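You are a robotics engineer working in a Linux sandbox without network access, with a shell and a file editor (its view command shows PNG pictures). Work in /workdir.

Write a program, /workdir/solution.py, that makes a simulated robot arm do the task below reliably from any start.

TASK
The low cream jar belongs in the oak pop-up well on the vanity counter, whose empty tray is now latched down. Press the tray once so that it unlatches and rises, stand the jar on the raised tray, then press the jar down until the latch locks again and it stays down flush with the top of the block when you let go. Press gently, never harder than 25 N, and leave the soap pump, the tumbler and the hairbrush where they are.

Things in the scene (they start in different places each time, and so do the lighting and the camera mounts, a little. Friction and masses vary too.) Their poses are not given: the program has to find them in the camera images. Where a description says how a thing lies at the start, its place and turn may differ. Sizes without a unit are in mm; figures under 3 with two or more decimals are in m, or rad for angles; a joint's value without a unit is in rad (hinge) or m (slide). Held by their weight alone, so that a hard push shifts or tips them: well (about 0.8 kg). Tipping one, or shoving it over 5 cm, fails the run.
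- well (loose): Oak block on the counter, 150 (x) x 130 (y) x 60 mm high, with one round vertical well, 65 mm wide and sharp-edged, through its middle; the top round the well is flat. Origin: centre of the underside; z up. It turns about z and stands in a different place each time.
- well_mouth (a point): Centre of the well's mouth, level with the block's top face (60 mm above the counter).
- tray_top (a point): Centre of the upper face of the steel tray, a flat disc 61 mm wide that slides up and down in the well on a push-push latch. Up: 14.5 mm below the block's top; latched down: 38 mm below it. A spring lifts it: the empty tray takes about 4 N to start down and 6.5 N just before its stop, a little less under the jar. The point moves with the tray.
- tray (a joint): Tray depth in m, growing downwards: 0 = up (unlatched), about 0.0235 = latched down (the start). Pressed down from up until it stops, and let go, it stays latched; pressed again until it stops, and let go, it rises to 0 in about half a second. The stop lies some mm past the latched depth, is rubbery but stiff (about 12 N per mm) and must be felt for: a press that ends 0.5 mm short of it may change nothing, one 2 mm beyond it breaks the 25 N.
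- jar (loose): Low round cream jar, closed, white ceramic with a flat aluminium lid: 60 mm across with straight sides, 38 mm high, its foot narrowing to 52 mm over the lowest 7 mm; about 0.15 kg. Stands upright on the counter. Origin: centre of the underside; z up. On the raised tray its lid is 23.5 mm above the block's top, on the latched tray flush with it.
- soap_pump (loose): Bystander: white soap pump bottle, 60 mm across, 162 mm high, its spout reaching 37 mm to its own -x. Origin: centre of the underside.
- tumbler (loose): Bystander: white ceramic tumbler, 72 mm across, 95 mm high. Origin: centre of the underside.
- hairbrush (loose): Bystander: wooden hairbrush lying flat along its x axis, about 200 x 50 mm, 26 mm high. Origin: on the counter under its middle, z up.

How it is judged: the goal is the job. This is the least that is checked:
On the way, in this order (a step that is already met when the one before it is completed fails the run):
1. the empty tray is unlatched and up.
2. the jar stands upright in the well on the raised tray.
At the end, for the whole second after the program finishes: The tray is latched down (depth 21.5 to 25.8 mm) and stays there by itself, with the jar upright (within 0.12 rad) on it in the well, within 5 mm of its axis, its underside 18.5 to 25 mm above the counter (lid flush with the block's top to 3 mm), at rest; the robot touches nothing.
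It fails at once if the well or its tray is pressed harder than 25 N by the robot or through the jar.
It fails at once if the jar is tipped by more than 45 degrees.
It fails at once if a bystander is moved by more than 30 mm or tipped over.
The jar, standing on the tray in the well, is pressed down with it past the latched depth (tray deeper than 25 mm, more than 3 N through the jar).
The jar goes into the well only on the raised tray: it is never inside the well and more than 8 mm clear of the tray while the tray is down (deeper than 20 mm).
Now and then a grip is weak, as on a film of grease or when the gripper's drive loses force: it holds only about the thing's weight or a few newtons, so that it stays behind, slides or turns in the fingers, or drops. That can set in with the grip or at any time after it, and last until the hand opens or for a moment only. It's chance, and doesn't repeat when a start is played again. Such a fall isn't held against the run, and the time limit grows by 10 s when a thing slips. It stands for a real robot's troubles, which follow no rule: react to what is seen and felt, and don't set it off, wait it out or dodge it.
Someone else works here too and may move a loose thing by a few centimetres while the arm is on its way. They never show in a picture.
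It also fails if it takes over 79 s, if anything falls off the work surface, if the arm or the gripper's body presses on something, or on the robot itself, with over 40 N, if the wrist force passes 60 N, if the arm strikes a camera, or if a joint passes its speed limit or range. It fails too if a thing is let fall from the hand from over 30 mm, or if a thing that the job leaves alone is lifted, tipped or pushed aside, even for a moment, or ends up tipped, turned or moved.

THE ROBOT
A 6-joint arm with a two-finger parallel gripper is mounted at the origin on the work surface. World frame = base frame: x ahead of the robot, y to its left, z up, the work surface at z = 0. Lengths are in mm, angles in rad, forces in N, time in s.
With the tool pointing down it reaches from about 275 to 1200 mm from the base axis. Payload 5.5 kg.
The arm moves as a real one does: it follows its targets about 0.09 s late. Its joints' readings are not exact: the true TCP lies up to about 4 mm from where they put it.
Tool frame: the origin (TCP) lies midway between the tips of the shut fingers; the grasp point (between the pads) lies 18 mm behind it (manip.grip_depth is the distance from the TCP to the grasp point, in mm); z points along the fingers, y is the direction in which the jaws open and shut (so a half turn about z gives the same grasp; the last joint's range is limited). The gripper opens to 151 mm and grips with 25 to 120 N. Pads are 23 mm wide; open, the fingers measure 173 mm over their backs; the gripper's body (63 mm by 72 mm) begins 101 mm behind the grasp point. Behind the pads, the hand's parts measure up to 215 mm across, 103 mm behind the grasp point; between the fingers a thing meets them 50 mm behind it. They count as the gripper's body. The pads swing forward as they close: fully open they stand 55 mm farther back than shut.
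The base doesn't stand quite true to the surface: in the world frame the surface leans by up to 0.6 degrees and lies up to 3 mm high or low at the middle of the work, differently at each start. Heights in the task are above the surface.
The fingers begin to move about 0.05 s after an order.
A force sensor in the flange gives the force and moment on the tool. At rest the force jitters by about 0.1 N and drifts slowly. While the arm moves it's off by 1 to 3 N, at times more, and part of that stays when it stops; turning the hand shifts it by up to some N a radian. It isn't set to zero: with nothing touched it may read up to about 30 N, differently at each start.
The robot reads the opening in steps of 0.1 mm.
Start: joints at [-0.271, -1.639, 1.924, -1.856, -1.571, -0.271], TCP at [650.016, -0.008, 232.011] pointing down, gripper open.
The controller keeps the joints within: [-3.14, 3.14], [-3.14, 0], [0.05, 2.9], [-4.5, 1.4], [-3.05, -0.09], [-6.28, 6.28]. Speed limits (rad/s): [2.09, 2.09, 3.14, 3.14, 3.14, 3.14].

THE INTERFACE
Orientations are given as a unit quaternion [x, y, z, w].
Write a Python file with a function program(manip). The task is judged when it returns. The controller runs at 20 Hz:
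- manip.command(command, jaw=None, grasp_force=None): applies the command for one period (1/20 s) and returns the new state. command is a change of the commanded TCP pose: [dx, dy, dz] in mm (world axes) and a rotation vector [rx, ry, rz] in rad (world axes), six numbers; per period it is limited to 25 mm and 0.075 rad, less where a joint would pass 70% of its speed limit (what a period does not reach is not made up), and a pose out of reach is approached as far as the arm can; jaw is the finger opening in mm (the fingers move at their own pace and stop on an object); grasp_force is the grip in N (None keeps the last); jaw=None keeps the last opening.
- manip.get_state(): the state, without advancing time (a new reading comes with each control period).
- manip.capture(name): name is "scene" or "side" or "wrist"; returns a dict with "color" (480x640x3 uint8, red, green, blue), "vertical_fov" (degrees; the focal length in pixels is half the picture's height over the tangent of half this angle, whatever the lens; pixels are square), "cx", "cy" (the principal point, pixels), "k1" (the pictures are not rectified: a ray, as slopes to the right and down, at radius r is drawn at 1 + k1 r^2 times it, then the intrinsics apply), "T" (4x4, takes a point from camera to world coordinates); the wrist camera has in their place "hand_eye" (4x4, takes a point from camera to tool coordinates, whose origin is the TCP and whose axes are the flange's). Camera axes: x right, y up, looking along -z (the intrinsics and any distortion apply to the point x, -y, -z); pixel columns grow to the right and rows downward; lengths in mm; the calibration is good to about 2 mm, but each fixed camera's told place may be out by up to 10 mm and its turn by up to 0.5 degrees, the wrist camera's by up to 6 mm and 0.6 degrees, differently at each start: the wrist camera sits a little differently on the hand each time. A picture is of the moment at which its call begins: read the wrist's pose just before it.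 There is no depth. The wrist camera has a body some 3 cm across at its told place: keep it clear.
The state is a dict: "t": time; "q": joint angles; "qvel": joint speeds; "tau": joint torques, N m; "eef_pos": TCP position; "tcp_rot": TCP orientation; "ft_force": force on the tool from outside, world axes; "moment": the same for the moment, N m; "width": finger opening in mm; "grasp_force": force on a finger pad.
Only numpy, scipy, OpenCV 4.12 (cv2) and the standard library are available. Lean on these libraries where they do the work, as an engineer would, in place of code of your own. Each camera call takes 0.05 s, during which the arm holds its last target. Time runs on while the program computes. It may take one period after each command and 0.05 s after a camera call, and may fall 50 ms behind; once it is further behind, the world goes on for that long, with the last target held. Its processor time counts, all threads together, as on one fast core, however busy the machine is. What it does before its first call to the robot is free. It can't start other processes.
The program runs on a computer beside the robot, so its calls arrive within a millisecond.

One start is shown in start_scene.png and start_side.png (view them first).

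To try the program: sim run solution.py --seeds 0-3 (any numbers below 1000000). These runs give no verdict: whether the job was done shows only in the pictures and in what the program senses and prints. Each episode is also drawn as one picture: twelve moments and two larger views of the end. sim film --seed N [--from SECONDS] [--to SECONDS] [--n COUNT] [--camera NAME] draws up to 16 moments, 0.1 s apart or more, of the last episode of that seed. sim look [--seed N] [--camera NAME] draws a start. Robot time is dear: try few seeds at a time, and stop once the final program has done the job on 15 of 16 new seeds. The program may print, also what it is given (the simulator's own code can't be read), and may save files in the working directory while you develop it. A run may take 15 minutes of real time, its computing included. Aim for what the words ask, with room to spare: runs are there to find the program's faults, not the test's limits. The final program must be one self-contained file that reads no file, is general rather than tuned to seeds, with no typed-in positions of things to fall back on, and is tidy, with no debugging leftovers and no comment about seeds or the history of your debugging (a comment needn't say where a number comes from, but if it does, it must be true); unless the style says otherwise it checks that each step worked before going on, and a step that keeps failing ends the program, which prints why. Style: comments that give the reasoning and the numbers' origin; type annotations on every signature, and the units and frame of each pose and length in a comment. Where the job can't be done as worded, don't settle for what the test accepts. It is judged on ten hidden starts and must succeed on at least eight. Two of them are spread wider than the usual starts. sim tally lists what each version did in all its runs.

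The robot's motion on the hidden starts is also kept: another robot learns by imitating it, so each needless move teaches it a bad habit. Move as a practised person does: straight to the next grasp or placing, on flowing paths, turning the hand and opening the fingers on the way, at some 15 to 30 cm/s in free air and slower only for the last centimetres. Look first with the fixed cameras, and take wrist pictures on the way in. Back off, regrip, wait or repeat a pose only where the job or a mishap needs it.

View /workdir/start_scene.png

View /workdir/start_side.png

```bash
cd /workdir; ls -la; sim --help; sim run --help; sim look --help; sim film --help; nproc; python3 -c "import cv2,scipy;print(cv2.__version__,scipy.__version__)"
```

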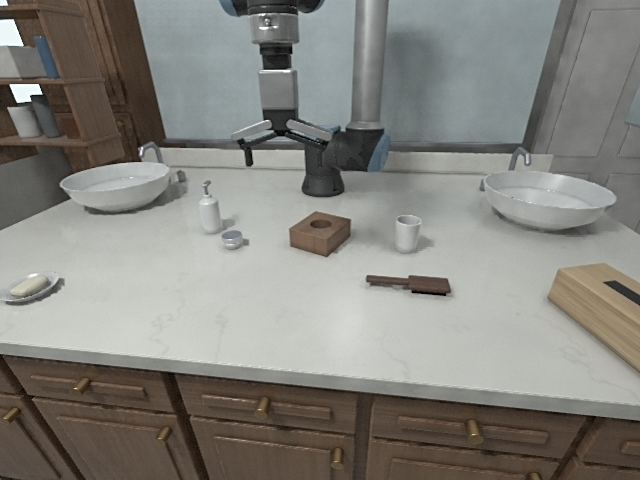

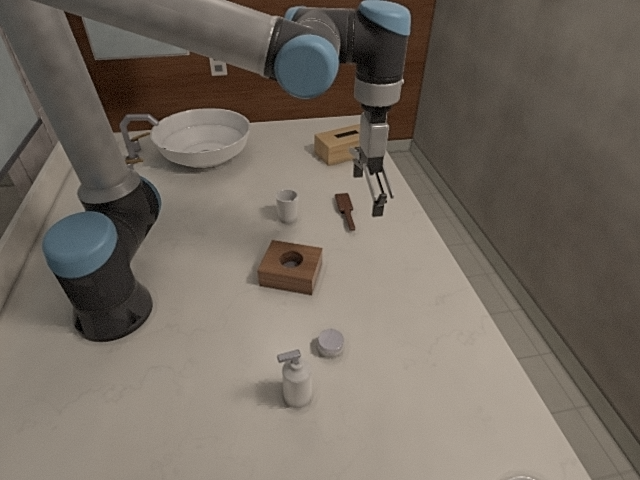

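```text
total 792
drwxr-xr-x  3 agent agent   4096 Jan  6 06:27 .
drwxr-xr-x 23 root  root    4096 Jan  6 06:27 ..
drwxr-xr-x  2 agent agent   4096 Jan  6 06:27 pics
-rw-r--r--  1 agent agent 380959 Jan  1  1970 start_scene.png
-rw-r--r--  1 agent agent 409936 Jan  1  1970 start_side.png
usage: sim [-h] {run,look,film,tally} ...

positional arguments:
  {run,look,film,tally}

options:
  -h, --help            show this help message and exit
usage: sim run [-h] [--seeds SEEDS] [--film] program

positional arguments:
  program

options:
  -h, --help     show this help message and exit
  --seeds SEEDS
  --film
usage: sim look [-h] [--seed SEED] [--camera CAMERA]

options:
  -h, --help       show this help message and exit
  --seed SEED
  --camera CAMERA
usage: sim film [-h] [--seed SEED] [--from START] [--to STOP] [--n N]
                [--camera CAMERA]

options:
  -h, --help       show this help message and exit
  --seed SEED
  --from START
  --to STOP
  --n N
  --camera CAMERA
4
4.12.0 1.16.1
```

```bash
cd /workdir; for s in 0 1 2; do sim look --seed $s; done; sim look --seed 0 --camera wrist; ls pics; sim tally
```

```bash
cd /workdir; mkdir -p dev data; cat > dev/grab.py <<'E'
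import numpy as np, pickle, os, time
def program(manip):
    s=manip.get_state(); print(s)
    d={n:manip.capture(n) for n in ("scene","side","wrist")}
    d['s']=s
    for n in ("scene","side","wrist"): print(n,{k:v for k,v in d[n].items() if k!='color'})
    print(manip.grip_depth, [a for a in dir(manip) if a[0]!='_'])
    i=len(os.listdir('/workdir/data'))
    pickle.dump(d,open('/workdir/data/s%d.pkl'%i,'wb'))
E
sim run dev/grab.py --seeds 0; ls data pics
```

```text
picture: /workdir/pics/look_1.png
picture: /workdir/pics/look_2.png
picture: /workdir/pics/look_3.png
picture: /workdir/pics/look_4.png
look_1.png
look_2.png
look_3.png
look_4.png
no runs yet
```

```text
seed 0: ran (1.45 s)
  peaks (forces smoothed over 0.04 s; joint_speed as a share of its limit): {'wrist_N': 0.03, 'joint_speed': 0.0}
  printed:
    {'t': 0.0, 'q': array([-0.27100186, -1.63870083,  1.92420352, -1.85629946, -1.57079983,
           -0.27100476]), 'qvel': array([ 0.00063429, -0.00048545, -0.0020532 , -0.00024637, -0.00124399,
           -0.00056996]), 'tau': array([-2.54640501e-01, -3.99300085e+01, -4.72759482e+01, -4.56174375e+00,
           -2.05929854e-02,  8.30465761e-03]), 'eef_pos': array([ 6.50013920e+02, -8.39677245e-03,  2.32008973e+02]), 'tcp_rot': array([ 1.00000000e+00,  1.44872418e-06, -2.56427167e-07,  1.74716891e-06]), 'ft_force': array([  7.37364604,  14.26862913, -23.90610762]), 'moment': array([ 0.2651654 , -0.18884117, -0.03001241]), 'grasp_force': 0.0, 'width': 150.865}
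    scene {'vertical_fov': 73.19061483370106, 'cx': 322.96382626166525, 'cy': 237.71299272203453, 'k1': -0.0013619817991240325, 'T': array([[-1.67367771e-01, -4.60053504e-01,  8.71974083e-01,
             1.34817306e+03],
           [ 9.85771137e-01, -9.20829376e-02,  1.40627161e-01,
             1.92150795e+02],
           [ 1.55979167e-02,  8.83103338e-01,  4.68919182e-01,
             4.96873723e+02],
           [ 0.00000000e+00,  0.00000000e+00,  0.00000000e+00,
             1.00000000e+00]])}
    side {'vertical_fov': 59.95856476872716, 'cx': 320.7835473926121, 'cy': 242.16588095848257, 'k1': -0.023827806276832786, 'T': array([[ 9.81518835e-01,  1.23846253e-01, -1.45886541e-01,
             3.92853229e+02],
           [-1.91356861e-01,  6.42450107e-01, -7.42051489e-01,
            -7.94314833e+02],
           [ 1.82452716e-03,  7.56253903e-01,  6.54275710e-01,
             8.10747516e+02],
           [ 0.00000000e+00,  0.00000000e+00,  0.00000000e+00,
             1.00000000e+00]])}
    wrist {'vertical_fov': 60.82689264264336, 'cx': 318.9179565747445, 'cy': 239.37055739124867, 'k1': -0.02433258689340553, 'hand_eye': array([[ 6.73041912e-04,  9.50737493e-01,  3.09996396e-01,
             8.20779169e+01],
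           [ 9.99999771e-01, -6.63399121e-04, -1.36528491e-04,
            -1.90069581e+01],
           [ 7.58485819e-05,  3.09996417e-01, -9.50737722e-01,
            -2.23559135e+02],
           [ 0.00000000e+00,  0.00000000e+00,  0.00000000e+00,
             1.00000000e+00]])}
    18.0 ['Unreachable', 'capture', 'command', 'get_state', 'grip_depth']
1 run
data:
s0.pkl

pics:
look_1.png
look_2.png
look_3.png
look_4.png
```

View /workdir/pics/look_1.png

View /workdir/pics/look_2.png

View /workdir/pics/look_4.png

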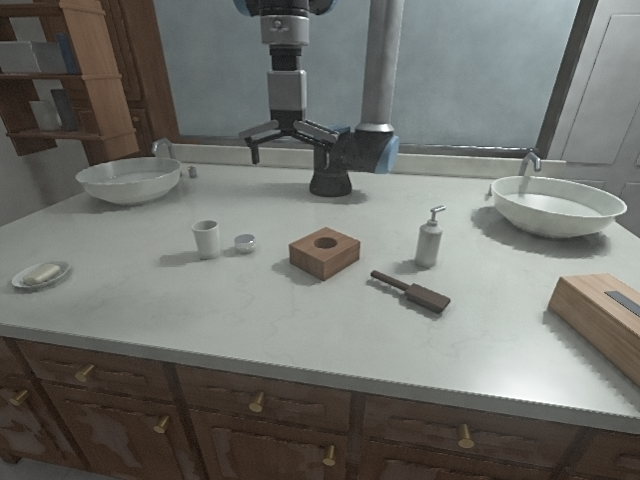

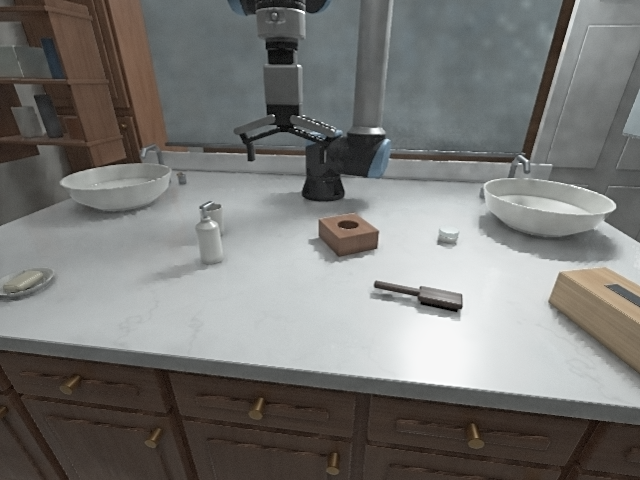

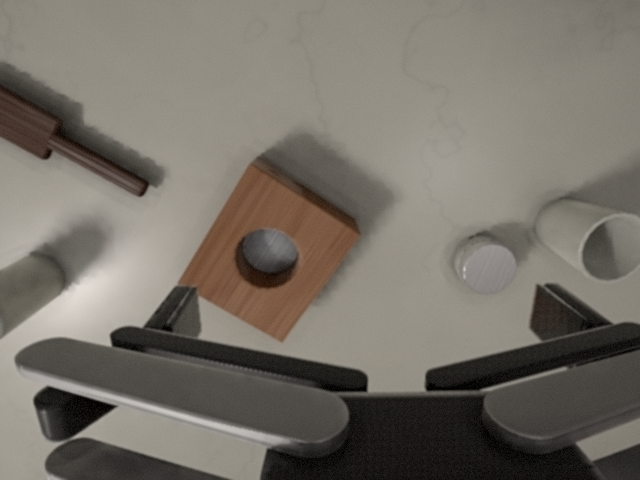

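```bash
cd /workdir; cat > dev/grab.py <<'E'
import numpy as np, pickle, os, time
def program(manip):
    s=manip.get_state()
    d={n:manip.capture(n) for n in ("scene","side","wrist")}
    d['s']=s
    name='%.3f'%d['scene']['cx']
    print(name)
    pickle.dump(d,open('/workdir/data/n%s.pkl'%name,'wb'))
E
sim run dev/grab.py --seeds 1-15 > dev/grab.log; grep -v peaks dev/grab.log | head -12; ls data
python3 - <<'E'
import re,os
t=open('/workdir/dev/grab.log').read()
for s,n in re.findall(r'seed (\d+):.*?printed:\s+([\d.]+)',t,re.S):
    os.rename(f'/workdir/data/n{n}.pkl',f'/workdir/data/s{s}.pkl')
import pickle,cv2,numpy as np
for c in ('scene','side','wrist'):
    ims=[pickle.load(open(f'/workdir/data/s{i}.pkl','rb'))[c]['color'][:,:,::-1] for i in range(16)]
    if c=='scene': ims=[i[130:370,120:560] for i in ims]
    elif c=='side': ims=[i[130:480,140:540] for i in ims]
    else: ims=[cv2.resize(i,None,fx=.7,fy=.7,interpolation=cv2.INTER_AREA) for i in ims]
    cv2.imwrite(f'/workdir/dev/m_{c}.png',np.vstack([np.hstack(ims[r*4:r*4+4]) for r in range(4)]))
E
```

View /workdir/dev/m_scene.png

View /workdir/dev/m_side.png

View /workdir/dev/m_wrist.png

```text
seed 1: ran (1.45 s)
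  printed:
    322.964
seed 2: ran (1.45 s)
  printed:
    322.964
seed 3: ran (1.45 s)
  printed:
    322.964
seed 4: ran (1.45 s)
  printed:
    322.964
n322.964.pkl
s0.pkl
Traceback (most recent call last):
  File "<stdin>", line 4, in <module>
FileNotFoundError: [Errno 2] No such file or directory: '/workdir/data/n322.964.pkl' -> '/workdir/data/s2.pkl'
```

```text
The path /workdir/dev/m_scene.png does not exist. Please provide a valid path.
```

```text
The path /workdir/dev/m_side.png does not exist. Please provide a valid path.
```

```text
The path /workdir/dev/m_wrist.png does not exist. Please provide a valid path.
```

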